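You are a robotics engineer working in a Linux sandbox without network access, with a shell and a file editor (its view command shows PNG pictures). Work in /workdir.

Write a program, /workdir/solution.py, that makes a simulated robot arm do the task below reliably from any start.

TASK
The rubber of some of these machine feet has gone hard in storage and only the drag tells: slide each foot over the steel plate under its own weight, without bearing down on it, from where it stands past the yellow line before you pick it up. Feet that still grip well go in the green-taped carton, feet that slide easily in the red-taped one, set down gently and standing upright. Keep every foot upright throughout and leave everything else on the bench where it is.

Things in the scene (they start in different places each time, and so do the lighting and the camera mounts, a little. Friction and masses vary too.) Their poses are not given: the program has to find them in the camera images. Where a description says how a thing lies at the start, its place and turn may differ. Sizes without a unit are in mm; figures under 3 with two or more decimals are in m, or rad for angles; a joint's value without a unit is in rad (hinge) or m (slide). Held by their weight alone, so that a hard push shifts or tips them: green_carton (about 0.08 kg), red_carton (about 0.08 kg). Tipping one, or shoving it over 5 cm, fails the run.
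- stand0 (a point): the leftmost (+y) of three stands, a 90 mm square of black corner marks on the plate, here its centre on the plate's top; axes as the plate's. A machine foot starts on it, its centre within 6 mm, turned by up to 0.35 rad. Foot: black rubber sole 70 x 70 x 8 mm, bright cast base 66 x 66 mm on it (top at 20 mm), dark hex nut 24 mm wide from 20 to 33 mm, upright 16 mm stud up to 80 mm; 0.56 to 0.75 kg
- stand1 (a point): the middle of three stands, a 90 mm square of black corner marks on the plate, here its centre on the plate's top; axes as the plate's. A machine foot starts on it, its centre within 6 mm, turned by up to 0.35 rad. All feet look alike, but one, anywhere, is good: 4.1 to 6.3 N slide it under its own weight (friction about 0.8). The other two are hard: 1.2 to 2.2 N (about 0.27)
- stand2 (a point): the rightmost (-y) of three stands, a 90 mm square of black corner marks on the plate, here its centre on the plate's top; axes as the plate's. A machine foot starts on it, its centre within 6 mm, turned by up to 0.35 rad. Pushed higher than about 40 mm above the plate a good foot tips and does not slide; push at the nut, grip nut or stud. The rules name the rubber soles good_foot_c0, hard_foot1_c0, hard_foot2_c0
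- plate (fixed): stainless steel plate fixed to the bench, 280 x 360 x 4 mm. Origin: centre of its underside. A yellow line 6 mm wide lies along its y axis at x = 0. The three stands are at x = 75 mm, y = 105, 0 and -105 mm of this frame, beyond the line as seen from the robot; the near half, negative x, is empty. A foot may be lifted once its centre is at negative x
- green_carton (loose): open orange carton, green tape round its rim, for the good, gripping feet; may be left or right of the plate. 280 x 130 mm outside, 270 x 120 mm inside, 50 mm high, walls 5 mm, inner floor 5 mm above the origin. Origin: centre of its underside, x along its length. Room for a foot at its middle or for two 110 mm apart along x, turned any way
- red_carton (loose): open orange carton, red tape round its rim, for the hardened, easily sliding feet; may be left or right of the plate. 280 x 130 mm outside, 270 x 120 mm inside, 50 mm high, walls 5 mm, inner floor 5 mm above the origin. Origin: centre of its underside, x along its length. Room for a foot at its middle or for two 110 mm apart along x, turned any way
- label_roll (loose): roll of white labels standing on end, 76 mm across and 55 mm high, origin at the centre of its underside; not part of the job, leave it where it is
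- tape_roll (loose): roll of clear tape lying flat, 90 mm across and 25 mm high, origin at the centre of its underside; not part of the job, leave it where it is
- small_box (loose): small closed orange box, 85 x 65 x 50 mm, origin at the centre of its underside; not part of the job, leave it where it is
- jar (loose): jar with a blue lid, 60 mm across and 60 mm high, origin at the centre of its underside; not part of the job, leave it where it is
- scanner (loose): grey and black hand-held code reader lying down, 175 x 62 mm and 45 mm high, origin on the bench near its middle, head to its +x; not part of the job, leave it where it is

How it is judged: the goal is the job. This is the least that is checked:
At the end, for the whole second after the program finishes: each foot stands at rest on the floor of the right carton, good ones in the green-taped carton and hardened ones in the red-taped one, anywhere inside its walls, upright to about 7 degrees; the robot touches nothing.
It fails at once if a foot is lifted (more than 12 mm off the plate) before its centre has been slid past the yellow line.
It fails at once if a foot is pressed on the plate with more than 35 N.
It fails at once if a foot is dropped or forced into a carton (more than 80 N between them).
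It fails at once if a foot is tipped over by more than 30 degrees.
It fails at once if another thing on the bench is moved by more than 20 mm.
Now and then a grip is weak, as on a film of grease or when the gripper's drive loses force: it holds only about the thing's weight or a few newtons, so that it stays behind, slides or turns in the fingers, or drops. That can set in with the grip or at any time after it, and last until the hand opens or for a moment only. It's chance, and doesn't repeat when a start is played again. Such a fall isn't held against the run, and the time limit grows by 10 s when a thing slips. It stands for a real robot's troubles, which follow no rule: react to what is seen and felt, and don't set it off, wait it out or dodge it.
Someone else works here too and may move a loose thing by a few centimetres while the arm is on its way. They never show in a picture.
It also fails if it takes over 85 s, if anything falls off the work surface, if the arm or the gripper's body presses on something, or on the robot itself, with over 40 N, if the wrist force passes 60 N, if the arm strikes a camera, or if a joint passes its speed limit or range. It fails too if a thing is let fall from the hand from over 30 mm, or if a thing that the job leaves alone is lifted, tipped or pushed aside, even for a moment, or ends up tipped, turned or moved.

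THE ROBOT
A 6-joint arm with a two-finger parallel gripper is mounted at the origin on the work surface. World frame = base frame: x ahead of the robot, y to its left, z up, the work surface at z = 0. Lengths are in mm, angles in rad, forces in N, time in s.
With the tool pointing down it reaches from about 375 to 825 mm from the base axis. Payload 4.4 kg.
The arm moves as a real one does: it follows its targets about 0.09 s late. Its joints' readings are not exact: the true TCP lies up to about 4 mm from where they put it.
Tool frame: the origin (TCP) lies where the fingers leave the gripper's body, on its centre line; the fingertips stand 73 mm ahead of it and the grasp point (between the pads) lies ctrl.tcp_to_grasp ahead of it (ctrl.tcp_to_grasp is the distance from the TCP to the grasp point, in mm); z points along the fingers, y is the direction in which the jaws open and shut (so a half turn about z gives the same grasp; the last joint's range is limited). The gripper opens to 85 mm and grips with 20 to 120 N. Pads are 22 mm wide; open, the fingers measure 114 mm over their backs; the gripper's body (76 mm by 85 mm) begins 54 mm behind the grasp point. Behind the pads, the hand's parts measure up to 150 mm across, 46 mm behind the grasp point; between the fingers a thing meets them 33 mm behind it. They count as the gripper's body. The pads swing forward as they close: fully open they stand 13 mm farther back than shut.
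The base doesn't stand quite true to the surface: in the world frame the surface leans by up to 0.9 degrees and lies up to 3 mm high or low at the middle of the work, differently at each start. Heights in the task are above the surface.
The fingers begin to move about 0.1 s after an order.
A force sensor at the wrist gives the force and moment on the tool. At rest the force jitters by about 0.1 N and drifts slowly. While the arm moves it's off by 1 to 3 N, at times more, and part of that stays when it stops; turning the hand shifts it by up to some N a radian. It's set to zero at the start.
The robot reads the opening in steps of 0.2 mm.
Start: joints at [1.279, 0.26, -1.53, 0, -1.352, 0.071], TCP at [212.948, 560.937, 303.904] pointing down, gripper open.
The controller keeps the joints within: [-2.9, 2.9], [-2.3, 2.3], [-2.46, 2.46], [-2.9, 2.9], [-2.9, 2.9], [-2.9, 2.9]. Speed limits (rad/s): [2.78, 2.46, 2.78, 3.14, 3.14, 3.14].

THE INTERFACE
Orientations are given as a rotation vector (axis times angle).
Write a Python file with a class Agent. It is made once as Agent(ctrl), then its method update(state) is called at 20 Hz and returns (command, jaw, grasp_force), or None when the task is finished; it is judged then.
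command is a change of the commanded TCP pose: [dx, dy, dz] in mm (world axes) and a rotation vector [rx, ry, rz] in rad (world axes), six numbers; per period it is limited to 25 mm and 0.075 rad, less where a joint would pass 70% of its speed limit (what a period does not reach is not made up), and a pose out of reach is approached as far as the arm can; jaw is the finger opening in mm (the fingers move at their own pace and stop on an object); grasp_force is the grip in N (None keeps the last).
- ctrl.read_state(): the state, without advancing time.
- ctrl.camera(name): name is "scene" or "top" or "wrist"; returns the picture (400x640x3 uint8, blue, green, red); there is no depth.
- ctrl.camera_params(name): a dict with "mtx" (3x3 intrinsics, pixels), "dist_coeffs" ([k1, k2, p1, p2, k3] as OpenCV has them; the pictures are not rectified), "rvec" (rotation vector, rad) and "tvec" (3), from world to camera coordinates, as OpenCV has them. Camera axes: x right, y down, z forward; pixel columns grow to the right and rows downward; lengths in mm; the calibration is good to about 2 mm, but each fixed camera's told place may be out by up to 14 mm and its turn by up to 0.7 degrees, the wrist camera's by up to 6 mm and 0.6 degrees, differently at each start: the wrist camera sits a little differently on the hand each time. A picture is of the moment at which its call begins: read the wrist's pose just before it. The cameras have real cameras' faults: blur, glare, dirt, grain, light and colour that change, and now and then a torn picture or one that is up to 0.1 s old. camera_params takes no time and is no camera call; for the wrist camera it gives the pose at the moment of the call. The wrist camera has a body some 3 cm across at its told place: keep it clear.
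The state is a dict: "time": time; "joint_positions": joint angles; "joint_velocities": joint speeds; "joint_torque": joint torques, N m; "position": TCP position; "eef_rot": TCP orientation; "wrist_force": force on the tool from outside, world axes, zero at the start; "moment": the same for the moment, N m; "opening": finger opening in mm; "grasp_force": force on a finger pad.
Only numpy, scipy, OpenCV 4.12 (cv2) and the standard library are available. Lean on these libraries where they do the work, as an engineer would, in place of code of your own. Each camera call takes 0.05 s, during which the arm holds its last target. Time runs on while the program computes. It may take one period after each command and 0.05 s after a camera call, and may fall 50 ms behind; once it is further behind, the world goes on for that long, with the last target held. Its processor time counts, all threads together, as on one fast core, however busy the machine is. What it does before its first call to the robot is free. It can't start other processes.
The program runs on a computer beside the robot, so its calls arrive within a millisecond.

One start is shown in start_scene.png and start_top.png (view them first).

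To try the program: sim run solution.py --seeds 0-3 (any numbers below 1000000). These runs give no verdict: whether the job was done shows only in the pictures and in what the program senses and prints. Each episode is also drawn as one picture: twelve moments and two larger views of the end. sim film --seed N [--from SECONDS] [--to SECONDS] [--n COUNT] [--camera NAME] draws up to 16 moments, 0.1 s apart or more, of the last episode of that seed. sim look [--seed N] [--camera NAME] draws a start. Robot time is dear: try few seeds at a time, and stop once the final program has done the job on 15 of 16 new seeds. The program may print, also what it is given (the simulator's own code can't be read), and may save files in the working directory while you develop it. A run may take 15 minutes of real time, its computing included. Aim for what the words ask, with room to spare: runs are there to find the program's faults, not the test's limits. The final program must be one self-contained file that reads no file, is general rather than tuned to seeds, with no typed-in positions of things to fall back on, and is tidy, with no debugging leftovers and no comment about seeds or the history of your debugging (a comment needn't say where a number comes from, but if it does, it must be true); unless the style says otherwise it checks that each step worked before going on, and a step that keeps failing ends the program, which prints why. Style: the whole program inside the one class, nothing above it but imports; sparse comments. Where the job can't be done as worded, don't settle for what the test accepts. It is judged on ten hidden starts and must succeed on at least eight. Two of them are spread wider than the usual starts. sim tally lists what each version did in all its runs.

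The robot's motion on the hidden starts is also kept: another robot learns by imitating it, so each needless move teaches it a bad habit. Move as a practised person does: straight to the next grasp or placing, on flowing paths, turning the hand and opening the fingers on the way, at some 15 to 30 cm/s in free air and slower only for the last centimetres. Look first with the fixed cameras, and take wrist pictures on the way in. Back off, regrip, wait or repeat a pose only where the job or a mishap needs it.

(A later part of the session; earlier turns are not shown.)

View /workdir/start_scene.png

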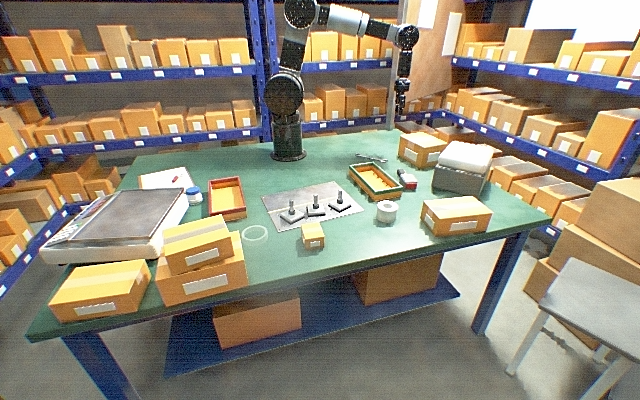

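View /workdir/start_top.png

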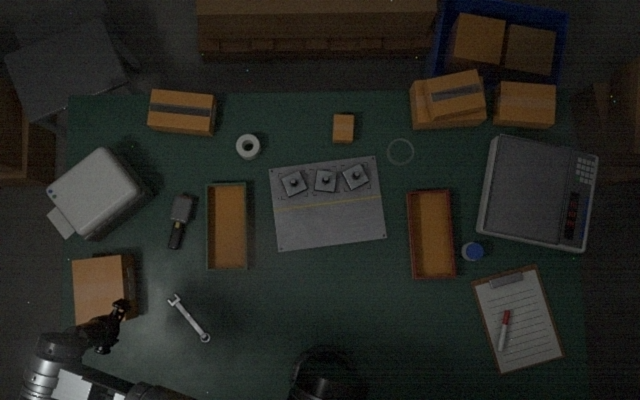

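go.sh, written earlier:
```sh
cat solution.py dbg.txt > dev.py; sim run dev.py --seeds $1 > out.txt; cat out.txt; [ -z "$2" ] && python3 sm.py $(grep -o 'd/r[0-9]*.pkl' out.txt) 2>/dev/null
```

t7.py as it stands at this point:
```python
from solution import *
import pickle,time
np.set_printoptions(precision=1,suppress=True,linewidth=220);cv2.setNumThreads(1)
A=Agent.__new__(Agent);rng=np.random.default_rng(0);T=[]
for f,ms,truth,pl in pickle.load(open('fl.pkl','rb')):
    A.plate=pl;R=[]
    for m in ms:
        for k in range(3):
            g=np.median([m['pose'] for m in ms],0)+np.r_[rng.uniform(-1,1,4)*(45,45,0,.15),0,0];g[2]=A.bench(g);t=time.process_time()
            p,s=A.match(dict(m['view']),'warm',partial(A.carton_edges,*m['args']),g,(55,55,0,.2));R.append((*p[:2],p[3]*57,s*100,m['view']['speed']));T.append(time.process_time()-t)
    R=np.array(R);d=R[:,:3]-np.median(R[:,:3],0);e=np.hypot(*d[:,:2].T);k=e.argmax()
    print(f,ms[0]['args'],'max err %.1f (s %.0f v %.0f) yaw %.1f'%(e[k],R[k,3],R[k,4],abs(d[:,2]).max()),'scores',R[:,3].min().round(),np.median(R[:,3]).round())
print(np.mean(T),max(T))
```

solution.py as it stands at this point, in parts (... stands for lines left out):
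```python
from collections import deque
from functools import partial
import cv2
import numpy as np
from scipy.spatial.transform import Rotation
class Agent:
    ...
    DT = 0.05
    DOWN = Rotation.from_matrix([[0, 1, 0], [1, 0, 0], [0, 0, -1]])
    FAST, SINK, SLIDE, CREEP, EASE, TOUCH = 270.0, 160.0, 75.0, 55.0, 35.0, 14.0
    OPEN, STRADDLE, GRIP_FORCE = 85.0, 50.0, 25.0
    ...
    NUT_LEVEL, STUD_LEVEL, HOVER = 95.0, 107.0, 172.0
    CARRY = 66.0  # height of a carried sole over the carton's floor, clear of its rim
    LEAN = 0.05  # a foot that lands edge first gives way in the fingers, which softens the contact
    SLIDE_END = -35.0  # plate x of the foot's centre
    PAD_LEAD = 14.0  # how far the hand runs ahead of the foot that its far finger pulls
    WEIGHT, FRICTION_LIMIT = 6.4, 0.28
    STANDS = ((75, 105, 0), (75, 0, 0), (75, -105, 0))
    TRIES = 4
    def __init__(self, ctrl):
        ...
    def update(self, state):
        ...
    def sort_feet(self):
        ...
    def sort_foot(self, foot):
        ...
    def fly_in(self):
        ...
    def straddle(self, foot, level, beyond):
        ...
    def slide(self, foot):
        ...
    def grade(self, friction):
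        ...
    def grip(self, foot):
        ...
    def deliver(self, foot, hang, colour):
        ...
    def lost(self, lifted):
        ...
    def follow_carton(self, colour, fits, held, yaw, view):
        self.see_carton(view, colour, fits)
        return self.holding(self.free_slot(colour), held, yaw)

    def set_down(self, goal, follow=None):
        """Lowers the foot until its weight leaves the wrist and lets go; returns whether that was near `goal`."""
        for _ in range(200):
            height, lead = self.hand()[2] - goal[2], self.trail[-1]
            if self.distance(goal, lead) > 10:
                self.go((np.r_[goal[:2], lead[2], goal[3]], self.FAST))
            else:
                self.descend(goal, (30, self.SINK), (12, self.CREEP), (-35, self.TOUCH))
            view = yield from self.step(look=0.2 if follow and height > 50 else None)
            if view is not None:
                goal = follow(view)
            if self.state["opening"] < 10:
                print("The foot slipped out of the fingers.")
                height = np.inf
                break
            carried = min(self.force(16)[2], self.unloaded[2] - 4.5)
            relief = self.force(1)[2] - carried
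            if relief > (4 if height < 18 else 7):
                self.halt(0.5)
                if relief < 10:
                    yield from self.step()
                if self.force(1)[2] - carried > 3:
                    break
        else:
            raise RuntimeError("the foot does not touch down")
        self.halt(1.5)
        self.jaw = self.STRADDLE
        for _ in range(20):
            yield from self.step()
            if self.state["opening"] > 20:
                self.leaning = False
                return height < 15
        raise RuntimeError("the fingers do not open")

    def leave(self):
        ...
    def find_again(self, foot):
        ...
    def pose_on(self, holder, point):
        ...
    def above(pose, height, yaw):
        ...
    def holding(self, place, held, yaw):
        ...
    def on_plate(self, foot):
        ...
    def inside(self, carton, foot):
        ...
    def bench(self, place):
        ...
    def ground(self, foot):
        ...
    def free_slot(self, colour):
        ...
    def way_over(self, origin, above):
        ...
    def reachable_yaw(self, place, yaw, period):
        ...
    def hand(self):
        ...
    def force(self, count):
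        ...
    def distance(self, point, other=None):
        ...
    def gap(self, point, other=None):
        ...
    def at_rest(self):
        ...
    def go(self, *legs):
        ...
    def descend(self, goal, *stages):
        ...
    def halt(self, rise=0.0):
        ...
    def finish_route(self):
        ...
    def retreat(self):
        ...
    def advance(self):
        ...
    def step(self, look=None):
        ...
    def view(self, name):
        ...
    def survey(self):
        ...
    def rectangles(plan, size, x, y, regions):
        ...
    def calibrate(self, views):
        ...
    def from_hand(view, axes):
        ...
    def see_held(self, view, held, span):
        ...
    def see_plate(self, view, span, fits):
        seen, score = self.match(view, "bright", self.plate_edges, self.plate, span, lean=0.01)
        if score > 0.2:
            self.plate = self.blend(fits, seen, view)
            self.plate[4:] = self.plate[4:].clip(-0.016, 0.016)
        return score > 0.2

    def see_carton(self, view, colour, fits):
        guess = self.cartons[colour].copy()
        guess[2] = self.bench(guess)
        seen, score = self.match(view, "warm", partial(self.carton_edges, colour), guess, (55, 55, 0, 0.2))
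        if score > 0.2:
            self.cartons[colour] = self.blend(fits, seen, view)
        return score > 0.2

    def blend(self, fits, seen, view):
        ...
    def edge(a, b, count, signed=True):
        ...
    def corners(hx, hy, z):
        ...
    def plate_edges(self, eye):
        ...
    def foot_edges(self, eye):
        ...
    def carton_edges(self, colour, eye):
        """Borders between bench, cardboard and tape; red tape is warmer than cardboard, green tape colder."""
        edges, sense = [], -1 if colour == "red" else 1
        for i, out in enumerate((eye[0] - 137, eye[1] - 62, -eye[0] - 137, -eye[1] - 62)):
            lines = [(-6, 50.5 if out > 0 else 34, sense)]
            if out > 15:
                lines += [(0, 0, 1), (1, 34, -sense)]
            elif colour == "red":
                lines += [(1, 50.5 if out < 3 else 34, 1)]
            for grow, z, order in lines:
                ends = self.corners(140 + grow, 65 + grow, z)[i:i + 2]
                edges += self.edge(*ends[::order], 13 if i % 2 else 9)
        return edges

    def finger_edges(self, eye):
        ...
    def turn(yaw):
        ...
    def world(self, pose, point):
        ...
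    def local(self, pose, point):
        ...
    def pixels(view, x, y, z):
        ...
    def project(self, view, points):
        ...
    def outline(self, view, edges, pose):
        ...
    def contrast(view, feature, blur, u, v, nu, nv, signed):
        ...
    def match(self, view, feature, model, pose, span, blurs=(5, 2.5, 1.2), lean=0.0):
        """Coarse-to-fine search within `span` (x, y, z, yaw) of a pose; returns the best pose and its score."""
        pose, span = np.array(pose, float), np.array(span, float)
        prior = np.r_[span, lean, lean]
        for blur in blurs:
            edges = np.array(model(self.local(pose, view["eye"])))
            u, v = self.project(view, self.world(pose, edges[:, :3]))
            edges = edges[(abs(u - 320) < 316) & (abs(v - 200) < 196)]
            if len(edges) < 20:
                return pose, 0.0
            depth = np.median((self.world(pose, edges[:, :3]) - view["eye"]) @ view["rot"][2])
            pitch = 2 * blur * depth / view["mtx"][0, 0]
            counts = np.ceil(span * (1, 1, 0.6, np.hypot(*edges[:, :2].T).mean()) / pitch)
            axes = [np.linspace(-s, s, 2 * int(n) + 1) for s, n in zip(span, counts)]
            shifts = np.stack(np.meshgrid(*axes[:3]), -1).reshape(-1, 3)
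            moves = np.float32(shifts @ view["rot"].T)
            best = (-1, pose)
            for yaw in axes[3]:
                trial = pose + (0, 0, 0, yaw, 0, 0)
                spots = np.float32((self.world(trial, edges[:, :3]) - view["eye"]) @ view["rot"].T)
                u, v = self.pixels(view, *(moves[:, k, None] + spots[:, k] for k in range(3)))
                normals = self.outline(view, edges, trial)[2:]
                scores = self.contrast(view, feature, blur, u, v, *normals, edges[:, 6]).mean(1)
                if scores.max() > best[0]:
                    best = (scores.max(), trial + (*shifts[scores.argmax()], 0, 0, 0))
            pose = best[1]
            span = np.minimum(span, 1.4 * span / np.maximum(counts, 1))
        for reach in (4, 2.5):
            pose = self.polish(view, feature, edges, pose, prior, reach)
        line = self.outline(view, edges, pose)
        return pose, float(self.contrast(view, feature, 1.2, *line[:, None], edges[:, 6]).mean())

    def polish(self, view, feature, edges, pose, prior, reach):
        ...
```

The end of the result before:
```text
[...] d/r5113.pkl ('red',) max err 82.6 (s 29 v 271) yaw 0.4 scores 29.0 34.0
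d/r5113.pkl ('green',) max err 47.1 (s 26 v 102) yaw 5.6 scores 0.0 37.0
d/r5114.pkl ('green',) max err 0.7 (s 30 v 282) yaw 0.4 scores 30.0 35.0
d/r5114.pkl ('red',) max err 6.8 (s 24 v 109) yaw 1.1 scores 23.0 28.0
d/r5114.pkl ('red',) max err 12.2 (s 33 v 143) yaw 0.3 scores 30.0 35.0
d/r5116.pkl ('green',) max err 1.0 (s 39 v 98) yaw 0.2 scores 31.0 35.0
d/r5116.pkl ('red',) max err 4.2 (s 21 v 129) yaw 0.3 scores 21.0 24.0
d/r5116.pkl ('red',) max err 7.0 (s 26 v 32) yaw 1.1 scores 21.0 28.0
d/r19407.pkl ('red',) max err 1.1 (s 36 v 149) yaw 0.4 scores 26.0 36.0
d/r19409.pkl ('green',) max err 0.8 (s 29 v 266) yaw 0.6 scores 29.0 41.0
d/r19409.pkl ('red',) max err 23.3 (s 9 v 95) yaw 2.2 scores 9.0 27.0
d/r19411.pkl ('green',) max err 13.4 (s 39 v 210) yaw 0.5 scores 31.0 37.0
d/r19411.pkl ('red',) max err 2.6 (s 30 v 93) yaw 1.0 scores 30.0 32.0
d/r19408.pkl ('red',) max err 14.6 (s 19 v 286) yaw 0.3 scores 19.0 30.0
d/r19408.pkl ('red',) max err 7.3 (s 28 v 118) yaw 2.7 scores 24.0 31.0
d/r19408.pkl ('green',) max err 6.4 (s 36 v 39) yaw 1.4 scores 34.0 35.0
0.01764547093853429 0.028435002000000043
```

```bash
cd /workdir; python3 - <<'E'
s=open('solution.py').read()
def rep(a,b):
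    global s
    assert s.count(a)==1,a
    s=s.replace(a,b)
rep('''            edges = edges[(abs(u - 320) < 316) & (abs(v - 200) < 196)]
''','''            spare = 3 * span[:2].max() - 4
            edges = edges[(abs(u - 320) < 320 + spare) & (abs(v - 200) < 200 + spare)]
''')
rep('''        return self.holding(self.free_slot(colour), held, yaw)
''','''        return self.holding(self.free_slot(colour), held, yaw) if len(fits) > 1 else None
''')
rep('''            if view is not None:
                goal = follow(view)
''','''            if view is not None and (better := follow(view)) is not None:
                goal = better
''')
rep("guess, (55, 55, 0, 0.2))","guess, (55, 55, 0, 0.2), (5, 4, 2.5, 1.2))")
rep("13 if i % 2 else 9","18 if i % 2 else 14")
open('solution.py','w').write(s)
E
sed -i 's/g,(55,55,0,.2))/g,(55,55,0,.2),(5,4,2.5,1.2))/; s/range(3)/range(6)/' t7.py; python3 t7.py | awk '$5>7 || NF<5'
```

```text
d/r23550.pkl ('red',) max err 16.5 (s 35 v 260) yaw 0.8 scores 24.0 32.0
d/r23547.pkl ('red',) max err 8.2 (s 27 v 283) yaw 0.7 scores 26.0 41.0
d/r5114.pkl ('red',) max err 12.1 (s 32 v 143) yaw 0.3 scores 27.0 34.0
d/r5116.pkl ('red',) max err 8.4 (s 24 v 39) yaw 0.3 scores 20.0 27.0
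d/r19409.pkl ('red',) max err 15.0 (s 23 v 239) yaw 0.3 scores 22.0 25.0
d/r19411.pkl ('green',) max err 13.4 (s 38 v 210) yaw 0.5 scores 31.0 38.0
d/r19408.pkl ('red',) max err 15.0 (s 17 v 286) yaw 0.3 scores 17.0 29.0
d/r19408.pkl ('red',) max err 7.6 (s 28 v 118) yaw 0.9 scores 25.0 30.0
0.023155078985815633 0.031801584000000105
```

```bash
cd /workdir; python3 - <<'E'
s=open('solution.py').read()
a='''        if score > 0.2:
            self.cartons[colour] = self.blend(fits, seen, view)
        return score > 0.2'''
assert a in s
s=s.replace(a,a.replace('0.2','0.16'))
open('solution.py','w').write(s)
E
bash go.sh 10-13 | grep -v -e leave -e finish_r -e sort_feet -e drawn -e mount
```

```text
seed 10: ran (31.8 s)
  peaks (forces smoothed over 0.04 s; joint_speed as a share of its limit): {'wrist_N': 29.06, 'joint_speed': 0.34}
  printed:
    d/r30105.pkl
    Friction 0.45: to the green carton.
    Friction 0.17: to the red carton.
    Friction 0.13: to the red carton.
    Done: all three feet are sorted.
seed 11: ran (31.1 s)
  peaks (forces smoothed over 0.04 s; joint_speed as a share of its limit): {'wrist_N': 25.18, 'joint_speed': 0.29}
  printed:
    d/r30108.pkl
    Friction 0.14: to the red carton.
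    Friction 0.43: to the green carton.
    Friction 0.17: to the red carton.
    Done: all three feet are sorted.
seed 12: ran (30.9 s)
  peaks (forces smoothed over 0.04 s; joint_speed as a share of its limit): {'wrist_N': 15.87, 'joint_speed': 0.37}
  printed:
    d/r30110.pkl
    Friction 0.56: to the green carton.
    Friction 0.17: to the red carton.
    Friction 0.15: to the red carton.
    Done: all three feet are sorted.
seed 13: ran (29.15 s)
  peaks (forces smoothed over 0.04 s; joint_speed as a share of its limit): {'wrist_N': 20.08, 'joint_speed': 0.34}; upsets: ['red_carton was moved 32 mm at 1.0 s']
  printed:
    d/r30111.pkl
    Friction 0.21: to the red carton.
    Friction 0.53: to the green carton.
    Friction 0.15: to the red carton.
    Done: all three feet are sorted.
4 run
== d/r30105.pkl
fly_in     0.00 2.35s Fz[-0.8 1.4] Fxy 2.0 finger[62]
straddle   2.35 1.00s Fz[-1.4 1.3] Fxy 1.4 plate[38, 41, 37] foot[51, 40, 46, 45]
slide      3.35 2.10s Fz[-2.4 0.7] Fxy 4.1 pad 1.95 fz -2.0 base [ 0.3 -0.1 -0.1] npress 0/26 tilt [-0.5  0.8]
grip       5.45 1.00s Fz[-3.4 0.5] Fxy 2.3
deliver    6.45 2.20s Fz[-7.3 -5.1] Fxy 4.8 hang0 112.5 vis [-0.8 -1.2 -0.4 -0.5 -0.5 -0.5 -1.2 -1.1] foot[41, 42, 44, 45, 44, 37, 35, 37] carton[34, 39]
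set_down   8.65 1.70s Fz[-7.6 21.5] Fxy 5.0 floor err 1.5 [-2.7 -2.8 -2.8 -2.8 -2.8] [('green',)] foot[35] carton[46, 46, 41]
straddle   10.65 1.55s Fz[-1.4 1.3] Fxy 1.5 plate[47, 40] foot[29, 47, 48, 48]
slide      12.20 2.15s Fz[-1.7 0.3] Fxy 1.6 pad 0.90 fz -1.0 base [ 0.3 -0.2 -0.1] npress 0/25 tilt [-0.5  0.6]
grip       14.35 1.00s Fz[-2.3 0.2] Fxy 2.5
deliver    15.35 2.60s Fz[-7.8 -5.4] Fxy 4.3 hang0 111.9 vis [-0.7 -0.8 -0.7 -0.7 -0.6 -1.  -1.2 -1.1 -0.9] foot[36, 38, 40, 41, 40, 36, 35, 33, 36] carton[26]
set_down   17.95 1.90s Fz[-8.5 10.5] Fxy 2.6 floor err -0.9 [2.4 2.4 2.4 2.4] [('red',)] foot[36] carton[22, 30, 27]
straddle   20.15 2.50s Fz[-1.8 1.6] Fxy 2.1 plate[31, 38] foot[45, 46, 49, 46]
slide      22.65 2.10s Fz[-2.1 0.5] Fxy 3.8 pad 0.74 fz -0.7 base [ 0.1 -0.5 -0.1] npress 0/26 tilt [-0.5  0.7]
grip       24.75 1.00s Fz[-1.2 0.4] Fxy 1.5
deliver    25.75 2.45s Fz[-8.4 -2.3] Fxy 5.2 hang0 112.1 vis [-0.7 -0.7  2.3  1.8  2.5  2.2  2.3  1.7  2. ] foot[39, 41, 39, 37, 34, 34, 29, 35, 34] carton[25, 27, 31]
set_down   28.20 1.55s Fz[-8.2 30.0] Fxy 4.7 floor err 5.8 [2.9 3.  3.  2.9 2.9 2.9] [('red',)] foot[34] carton[31, 40, 38]
== d/r30108.pkl
fly_in     0.00 2.65s Fz[-1.0 1.3] Fxy 1.3 finger[66]
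straddle   2.65 1.05s Fz[-1.6 2.1] Fxy 2.2 plate[41, 46, 48] foot[41, 41, 42, 40]
slide      3.70 2.00s Fz[-1.5 0.7] Fxy 1.5 pad 0.79 fz -0.7 base [ 0.1 -0.  -0. ] npress 0/22 tilt [0.2 0.4]
grip       5.70 0.95s Fz[-1.0 1.2] Fxy 1.6
deliver    6.65 2.25s Fz[-8.6 -4.7] Fxy 4.7 hang0 110.0 vis [-0.3 -0.5 -0.7 -1.1 -0.8 -0.9 -0.2 -0.8] foot[39, 41, 45, 45, 46, 42, 39, 43] carton[27, 35]
set_down   8.90 1.55s Fz[-7.9 28.1] Fxy 4.6 floor err 3.9 [-6.2 -6.2 -6.2 -6.2 -6.2] [('red',)] foot[43] carton[33, 40, 34]
straddle   10.75 1.90s Fz[-1.0 1.6] Fxy 1.5 plate[42, 51, 57] foot[40, 36, 37, 38]
slide      12.65 2.00s Fz[-2.5 0.5] Fxy 3.0 pad 1.88 fz -1.8 base [ 0.1 -0.1  0.1] npress 0/23 tilt [ 0.3 -0.5]
grip       14.65 0.95s Fz[-2.2 3.5] Fxy 4.6
deliver    15.60 2.25s Fz[-6.5 -3.1] Fxy 4.1 hang0 109.9 vis [-0.2 -0.8 -0.1  0.1  0.1  0.9  0.8  1.4] foot[27, 27, 29, 30, 30, 28, 29, 32] carton[30, 42]
set_down   17.85 1.90s Fz[-7.7 7.5] Fxy 2.7 floor err 1.2 [-5.6 -5.6 -5.6 -5.6 -5.6] [('green',)] foot[31] carton[46, 33, 40]
straddle   20.05 2.45s Fz[-1.6 2.1] Fxy 1.2 plate[18, 34] foot[35, 33, 39, 37]
slide      22.50 2.10s Fz[-1.4 0.8] Fxy 1.6 pad 0.89 fz -0.9 base [ 0.2 -0.1 -0. ] npress 0/23 tilt [ 0.3 -0.7]
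grip       24.60 0.95s Fz[-1.0 0.5] Fxy 1.1
deliver    25.55 1.75s Fz[-7.5 -4.2] Fxy 4.0 hang0 109.9 vis [-0.3 -1.3 -1.4 -1.3 -1.3  0.4] foot[24, 24, 26, 28, 27, 24] carton[22]
set_down   27.30 1.75s Fz[-7.2 14.1] Fxy 3.9 floor err 0.9 [-1.6 -1.6 -1.6 -1.6] [('red',)] foot[25] carton[32, 33, 32]
== d/r30110.pkl
fly_in     0.00 1.95s Fz[-1.6 1.0] Fxy 2.1 finger[62]
straddle   1.95 1.05s Fz[-1.8 1.2] Fxy 2.2 plate[47, 49, 46] foot[51, 47, 46, 47]
slide      3.00 2.05s Fz[-3.1 0.4] Fxy 2.9 pad 2.23 fz -2.3 base [-0.2 -0.   0. ] npress 0/25 tilt [-0.   0.5]
grip       5.05 1.00s Fz[-2.5 3.1] Fxy 7.4
deliver    6.05 1.40s Fz[-8.7 -3.9] Fxy 3.7 hang0 111.4 vis [-0.6  0.  -0.6 -0.3 -0.8] foot[37, 34, 36, 36, 38] carton[33]
set_down   7.45 1.75s Fz[-8.3 9.5] Fxy 3.9 floor err 0.7 [-0.3 -0.3 -0.3 -0.3] [('green',)] foot[39] carton[44, 42, 42]
straddle   9.50 2.05s Fz[-1.1 1.2] Fxy 2.1 plate[35, 38] foot[47, 48, 50, 47]
slide      11.55 2.15s Fz[-2.2 0.5] Fxy 2.7 pad 0.93 fz -0.9 base [-0.1 -0.2  0. ] npress 0/27 tilt [-0.   0.5]
grip       13.70 1.00s Fz[-1.5 0.5] Fxy 7.1
deliver    14.70 2.80s Fz[-8.0 -5.2] Fxy 3.0 hang0 111.8 vis [-0.8 -0.1  0.3 -0.1 -0.1 -0.2 -0.3 -0.6 -0.3 -0.3] foot[39, 40, 42, 43, 40, 38, 44, 38, 37, 40] carton[25, 23]
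set_down   17.50 1.25s Fz[-7.5 15.3] Fxy 4.8 floor err 9.0 [-3.4 -3.4 -3.4 -3.4 -3.4] [('red',)] foot[44] carton[32, 33, 36]
straddle   19.05 2.45s Fz[-0.8 1.8] Fxy 1.8 plate[44, 48] foot[29, 38, 51, 46]
slide      21.50 2.10s Fz[-1.3 0.8] Fxy 1.6 pad 0.80 fz -0.7 base [-0.2  0.1  0.3] npress 0/25 tilt [-0.   0.1]
grip       23.60 1.00s Fz[-1.5 0.8] Fxy 1.0
deliver    24.60 2.25s Fz[-8.5 -4.9] Fxy 2.8 hang0 111.9 vis [-0.8 -0.9 -0.8 -0.6 -0.8 -1.  -0.8 -1. ] foot[44, 45, 49, 50, 49, 50, 46, 49] carton[22, 25]
set_down   26.85 2.00s Fz[-8.4 17.7] Fxy 3.9 floor err 5.1 [-1.4 -1.4 -1.4 -1.4 -1.4] [('red',)] foot[48] carton[33, 34, 34]
== d/r30111.pkl
fly_in     0.00 2.10s Fz[-0.7 0.9] Fxy 2.0 finger[60]
straddle   2.10 1.00s Fz[0.0 1.6] Fxy 1.2 plate[43, 31, 47] foot[32, 45, 47, 46]
slide      3.10 2.00s Fz[-2.0 0.4] Fxy 2.1 pad 1.07 fz -1.2 base [ 0.2 -0.1 -0. ] npress 0/22 tilt [-0.7  0.9]
grip       5.10 0.95s Fz[-1.2 0.5] Fxy 2.0
deliver    6.05 1.60s Fz[-8.3 -5.6] Fxy 4.4 hang0 110.0 vis [-0.3 -0.5 -0.5 -0.8 -0.7 -1.2] foot[40, 41, 41, 37, 37, 40] carton[31, 38]
set_down   7.65 1.80s Fz[-9.0 16.6] Fxy 4.1 floor err 0.5 [0.3 0.2 0.3 0.3 0.3] [('red',)] foot[39] carton[35, 42, 38]
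straddle   9.75 2.05s Fz[-0.6 1.9] Fxy 1.8 plate[34, 29] foot[42, 44, 48, 46]
slide      11.80 2.10s Fz[-3.1 0.3] Fxy 4.2 pad 2.18 fz -2.3 base [0.3 0.1 0. ] npress 0/25 tilt [-0.6  0.8]
grip       13.90 1.00s Fz[-2.8 1.7] Fxy 8.1
deliver    14.90 1.70s Fz[-8.0 -5.5] Fxy 4.8 hang0 111.6 vis [-0.7 -0.6 -0.4 -0.6 -0.8 -0.8] foot[36, 38, 40, 40, 38, 37] carton[31]
set_down   16.60 1.80s Fz[-7.8 20.8] Fxy 6.4 floor err 1.6 [-3.7 -3.6 -3.6 -3.6] [('green',)] foot[38] carton[41, 47, 44]
straddle   18.70 1.65s Fz[-1.8 2.7] Fxy 1.6 plate[53, 45, 53] foot[30, 40, 49, 50]
slide      20.35 2.05s Fz[-1.6 0.0] Fxy 2.3 pad 0.86 fz -1.0 base [ 0.5 -0.1 -0.2] npress 0/23 tilt [-0.6  0.9]
grip       22.40 1.00s Fz[-1.1 0.4] Fxy 3.6
deliver    23.40 2.00s Fz[-10.9 -5.8] Fxy 3.2 hang0 111.5 vis [-0.7 -0.  -0.1 -0.2 -0.2 -0.4 -0.3] foot[43, 46, 47, 47, 46, 39, 44] carton[34]
set_down   25.40 1.70s Fz[-8.8 12.9] Fxy 2.8 floor err -1.2 [3.9 3.9 3.9 3.9] [('red',)] foot[42] carton[33, 35, 37]
```

```bash
cd /workdir; sed -i 's/(30, self.SINK), (12, self.CREEP)/(31, self.SINK), (14, self.CREEP)/; s/(4 if height < 18 else 7)/(4 if height < 20 else 7)/; s/return height < 15/return height < 18/' solution.py
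cat > inj.txt <<'E'
B2=Agent
class Agent(B2):
    PLAN=%s
    n=0;done=()
    def deliver(s,foot,hang,colour):
        s.col=colour;s.k=2-len(s.waiting);return super().deliver(foot,hang,colour)
    def update(s,st):
        r=super().update(st);t=s.tag()
        if r is None: return r
        if t in('deliver','set_down') and s.k not in s.done and s.jaw==0:
            y=abs(s.local(s.cartons[s.col],s.hand())[1]);z=s.hand()[2]-s.plate[2]-111;p=s.PLAN[s.k]
            if (p[0]=='y' and y<p[1]) or (p[0]=='up' and z>p[1]) or (p[0]=='down' and t=='set_down' and z<p[1]):
                s.done+=(s.k,);s.n=3;print('INJECT',p,round(st['time'],2),round(y),round(z))
        if s.n: s.n-=1;return r[0],24,r[2]
        return r
E
mk(){ cat solution.py dbg.txt > $1; python3 -c "import sys;print(open('inj.txt').read()%sys.argv[1])" "$2" >> $1; }
mk i1.py "[('y',190),('y',40),('up',30)]"; mk i2.py "[('down',55),('y',160),('y',100)]"
sim run i1.py --seeds 14; sim run i2.py --seeds 15
```

```text
seed 14: ran (10.7 s)
  peaks (forces smoothed over 0.04 s; joint_speed as a share of its limit): {'wrist_N': 7.54, 'joint_speed': 0.31}
  printed:
    d/r11827.pkl
    Friction 0.57: to the green carton.
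    INJECT ('y', 190) 7.85 188 70
    The foot slipped out of the fingers.
    Stopped: a lost foot is not standing where it fell.
    mount [ 2.  -0.9  1.5]
seed 14 drawn, picture: /workdir/pics/film_26_14.png
1 run
seed 15: ran (34.2 s)
  peaks (forces smoothed over 0.04 s; joint_speed as a share of its limit): {'wrist_N': 18.5, 'joint_speed': 0.28}
  printed:
    d/r13668.pkl
    Friction 0.19: to the red carton.
    INJECT ('down', 55) 8.75 5 54
    Friction 0.15: to the red carton.
    INJECT ('y', 160) 17.35 152 74
    The foot is sliding in the fingers.
    The foot slipped out of the fingers.
    Friction 0.51: to the green carton.
    INJECT ('y', 100) 31.0 83 70
    The foot slipped out of the fingers.
    Stopped: a lost foot is not standing where it fell.
    mount [-0.9  5.2  3.4]
seed 15 drawn, picture: /workdir/pics/film_27_15.png
1 run
```

```bash
cd /workdir; python3 an.py d/r11827.pkl 7.7 11 4 | cut -c1-120; cp a.png b.png; python3 an.py d/r13668.pkl 8.6 10 2| cut -c1-120;python3 an.py d/r13668.pkl 17.3 24 0 >/dev/null; cp a.png c.png; python3 an.py d/r13668.pkl 31 35 0;python3 -c "
import cv2,numpy as np
cv2.imwrite('a.png',np.vstack([cv2.imread(x+'.png') for x in 'bca']))"
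```

View /workdir/a.png

View /workdir/pics/film_27_15.png

```text
deliver   7.80 [-87.1  -75.1  180.1    0.34] e[15.3 37.8  6.3] F[-0.6  0.8 -6.7] o15.2 g27.4
     >> 7.90 foot_edges () [   0.77   -1.27 -109.72   -0.46    0.      0.  ] s=0.39 cpu=11
deliver   8.05 [-109.6  -139.9   182.2     0.42] e[13.6 37.   6. ] F[ 0.8  1.4 -0.4] o23.9 g0.0
find_again 8.30 [-134.   -205.    185.4     0.49] e[ 8.  27.5  7.8] F[ 0.2 -1.1  0.6] o3.3 g0.0
find_again 8.50 [-144.8  -236.6   186.5     0.51] e[ -4.9 -21.5  -0.3] F[-0.3 -2.   0.8] o20.9 g0.0
finish_route 8.70 [-131.1  -208.2   193.9     0.51] e[ -2.1 -26.   -2.2] F[0.8 0.  0.7] o50.8 g0.0
finish_route 8.90 [-122.5  -179.2   203.7     0.51] e[ 3.  -0.7  6.3] F[0.4 0.6 0.5] o79.0 g0.0
     >> 9.05 carton_edges ('green',) [ 469.73 -307.62   -1.92    0.07    0.      0.  ] s=0.49 cpu=23
     >> 9.05 foot_edges () [ 472.32 -233.33    2.16    2.19    0.      0.  ] s=0.09 cpu=11
     >> 9.05 foot_edges () [ 515.6  -227.19    2.16    0.15    0.      0.  ] s=0.10 cpu=19
find_again 9.15 [-124.3  -176.9   201.4     0.51] e[1.  1.5 4. ] F[ 0.2  0.1 -0.2] o84.9 g0.0
     >> 9.15 carton_edges ('green',) [ 469.83 -307.6    -1.94    0.07    0.      0.  ] s=0.49 cpu=23
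     >> 9.15 foot_edges () [ 472.13 -233.7     2.16    2.18    0.      0.  ] s=0.08 cpu=11
     >> 9.15 foot_edges () [ 515.69 -225.83    2.16    0.16    0.      0.  ] s=0.10 cpu=23
     >> 9.25 carton_edges ('green',) [ 469.87 -307.64   -1.94    0.07    0.      0.  ] s=0.49 cpu=26
     >> 9.25 foot_edges () [ 466.23 -231.18    2.16    2.19    0.      0.  ] s=0.09 cpu=11
     >> 9.25 foot_edges () [ 514.77 -229.14    2.16    0.11    0.      0.  ] s=0.10 cpu=19
     >> 9.35 carton_edges ('green',) [ 469.81 -307.6    -1.94    0.07    0.      0.  ] s=0.48 cpu=19
     >> 9.35 foot_edges () [ 479.75 -236.27    2.16    2.35    0.      0.  ] s=0.08 cpu=11
     >> 9.35 foot_edges () [ 514.83 -227.      2.16    0.12    0.      0.  ] s=0.10 cpu=20
set_down  8.65 [-299.1   285.2   174.7    -0.23] e[-0.5  2.7 18.1] F[-0.9 -0.2 -6.1] o15.2 g27.3
set_down  8.75 [-298.6   285.8   164.9    -0.23] e[-1.1  5.2 23.9] F[ 0.   0.5 -5.5] o15.2 g27.3
     >> 8.75 carton_edges ('red',) [381.7  309.5   -1.63   0.05   0.     0.  ] s=0.37 cpu=24
set_down  8.90 [-299.7   281.4   143.3    -0.23] e[-2.9  1.2  8.6] F[-1.  -0.6 -7.3] o15.2 g27.2
set_down  9.00 [-298.8   279.8   133.9    -0.23] e[-2.2 -0.4  4. ] F[-0.  -0.2 -0.1] o23.9 g0.0
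set_down  9.10 [-298.    280.    129.5    -0.23] e[ 0.   0.  -0.5] F[-1.1 -1.  -0.4] o18.1 g0.1
set_down  9.20 [-297.4   280.5   128.5    -0.23] e[-0.  -0.1 -1.7] F[-3.4  1.2 20.6] o15.3 g27.8
find_again 9.30 [-297.4   280.5   128.6    -0.23] e[ 0.   0.  -0.3] F[0.2 0.3 0.8] o21.2 g0.0
find_again 9.40 [-297.4   280.4   128.3    -0.23] e[-0.1 -0.1 -4.7] F[-0.3  0.   0.4] o36.1 g0.0
find_again 9.50 [-297.6   279.4   128.5    -0.23] e[ -0.4  -1.  -18. ] F[-0.4  0.1 -0.3] o49.6 g0.0
finish_route 9.60 [-297.3   278.5   135.9    -0.23] e[ -0.2  -2.  -32.4] F[-0.2 -0.1 -1.2] o50.1 g0.0
finish_route 9.70 [-300.    275.9   152.7    -0.23] e[ -3.1  -4.2 -35.5] F[-0.3 -0.1 -1. ] o50.1 g0.0
finish_route 9.80 [-300.4   275.9   175.3    -0.23] e[ -3.5  -4.2 -23.1] F[ 0.6 -0.7  0.2] o63.1 g0.0
finish_route 9.90 [-298.2   278.9   195.6    -0.23] e[-1.  -1.5 -5.3] F[ 0.4 -0.   1.2] o76.9 g0.0
finish_route 10.00 [-296.7   281.3   204.7    -0.23] e[0.8 0.8 3.8] F[0.5 0.6 1.4] o84.9 g0.0
     >> 31.10 carton_edges ('green',) [ 547.95 -351.55   -4.44    0.06    0.      0.  ] s=0.27 cpu=16
     >> 31.10 foot_edges () [   0.2    -1.83 -109.42    0.39    0.      0.  ] s=0.23 cpu=7
     >> 31.30 carton_edges ('green',) [ 551.04 -354.12   -4.45    0.07    0.      0.  ] s=0.33 cpu=19
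     >> 31.30 foot_edges () [   0.2    -1.83 -140.79    0.31    0.      0.  ] s=0.09 cpu=8
     >> 32.55 carton_edges ('green',) [ 567.18 -371.47   -4.46    0.09    0.      0.  ] s=0.39 cpu=16
     >> 32.55 foot_edges () [ 564.4  -361.25    0.54    2.38    0.      0.  ] s=0.20 cpu=7
     >> 32.55 foot_edges () [ 564.48 -360.98    0.54    0.82    0.      0.  ] s=0.21 cpu=16
     >> 32.65 carton_edges ('green',) [ 570.89 -370.89   -4.6     0.09    0.      0.  ] s=0.38 cpu=19
     >> 32.65 foot_edges () [ 564.31 -361.25    0.54    2.38    0.      0.  ] s=0.20 cpu=7
     >> 32.65 foot_edges () [ 564.39 -360.87    0.54    0.82    0.      0.  ] s=0.21 cpu=15
     >> 32.75 carton_edges ('green',) [ 567.05 -371.19   -4.61    0.08    0.      0.  ] s=0.38 cpu=15
     >> 32.75 foot_edges () [ 564.26 -361.36    0.54    2.38    0.      0.  ] s=0.20 cpu=11
     >> 32.75 foot_edges () [ 564.46 -360.97    0.54    0.82    0.      0.  ] s=0.21 cpu=16
     >> 32.85 carton_edges ('green',) [ 567.17 -371.41   -4.6     0.09    0.      0.  ] s=0.38 cpu=19
     >> 32.85 foot_edges () [ 564.46 -361.42    0.54    2.37    0.      0.  ] s=0.19 cpu=12
     >> 32.85 foot_edges () [ 564.6  -361.25    0.54    0.8     0.      0.  ] s=0.20 cpu=16
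```

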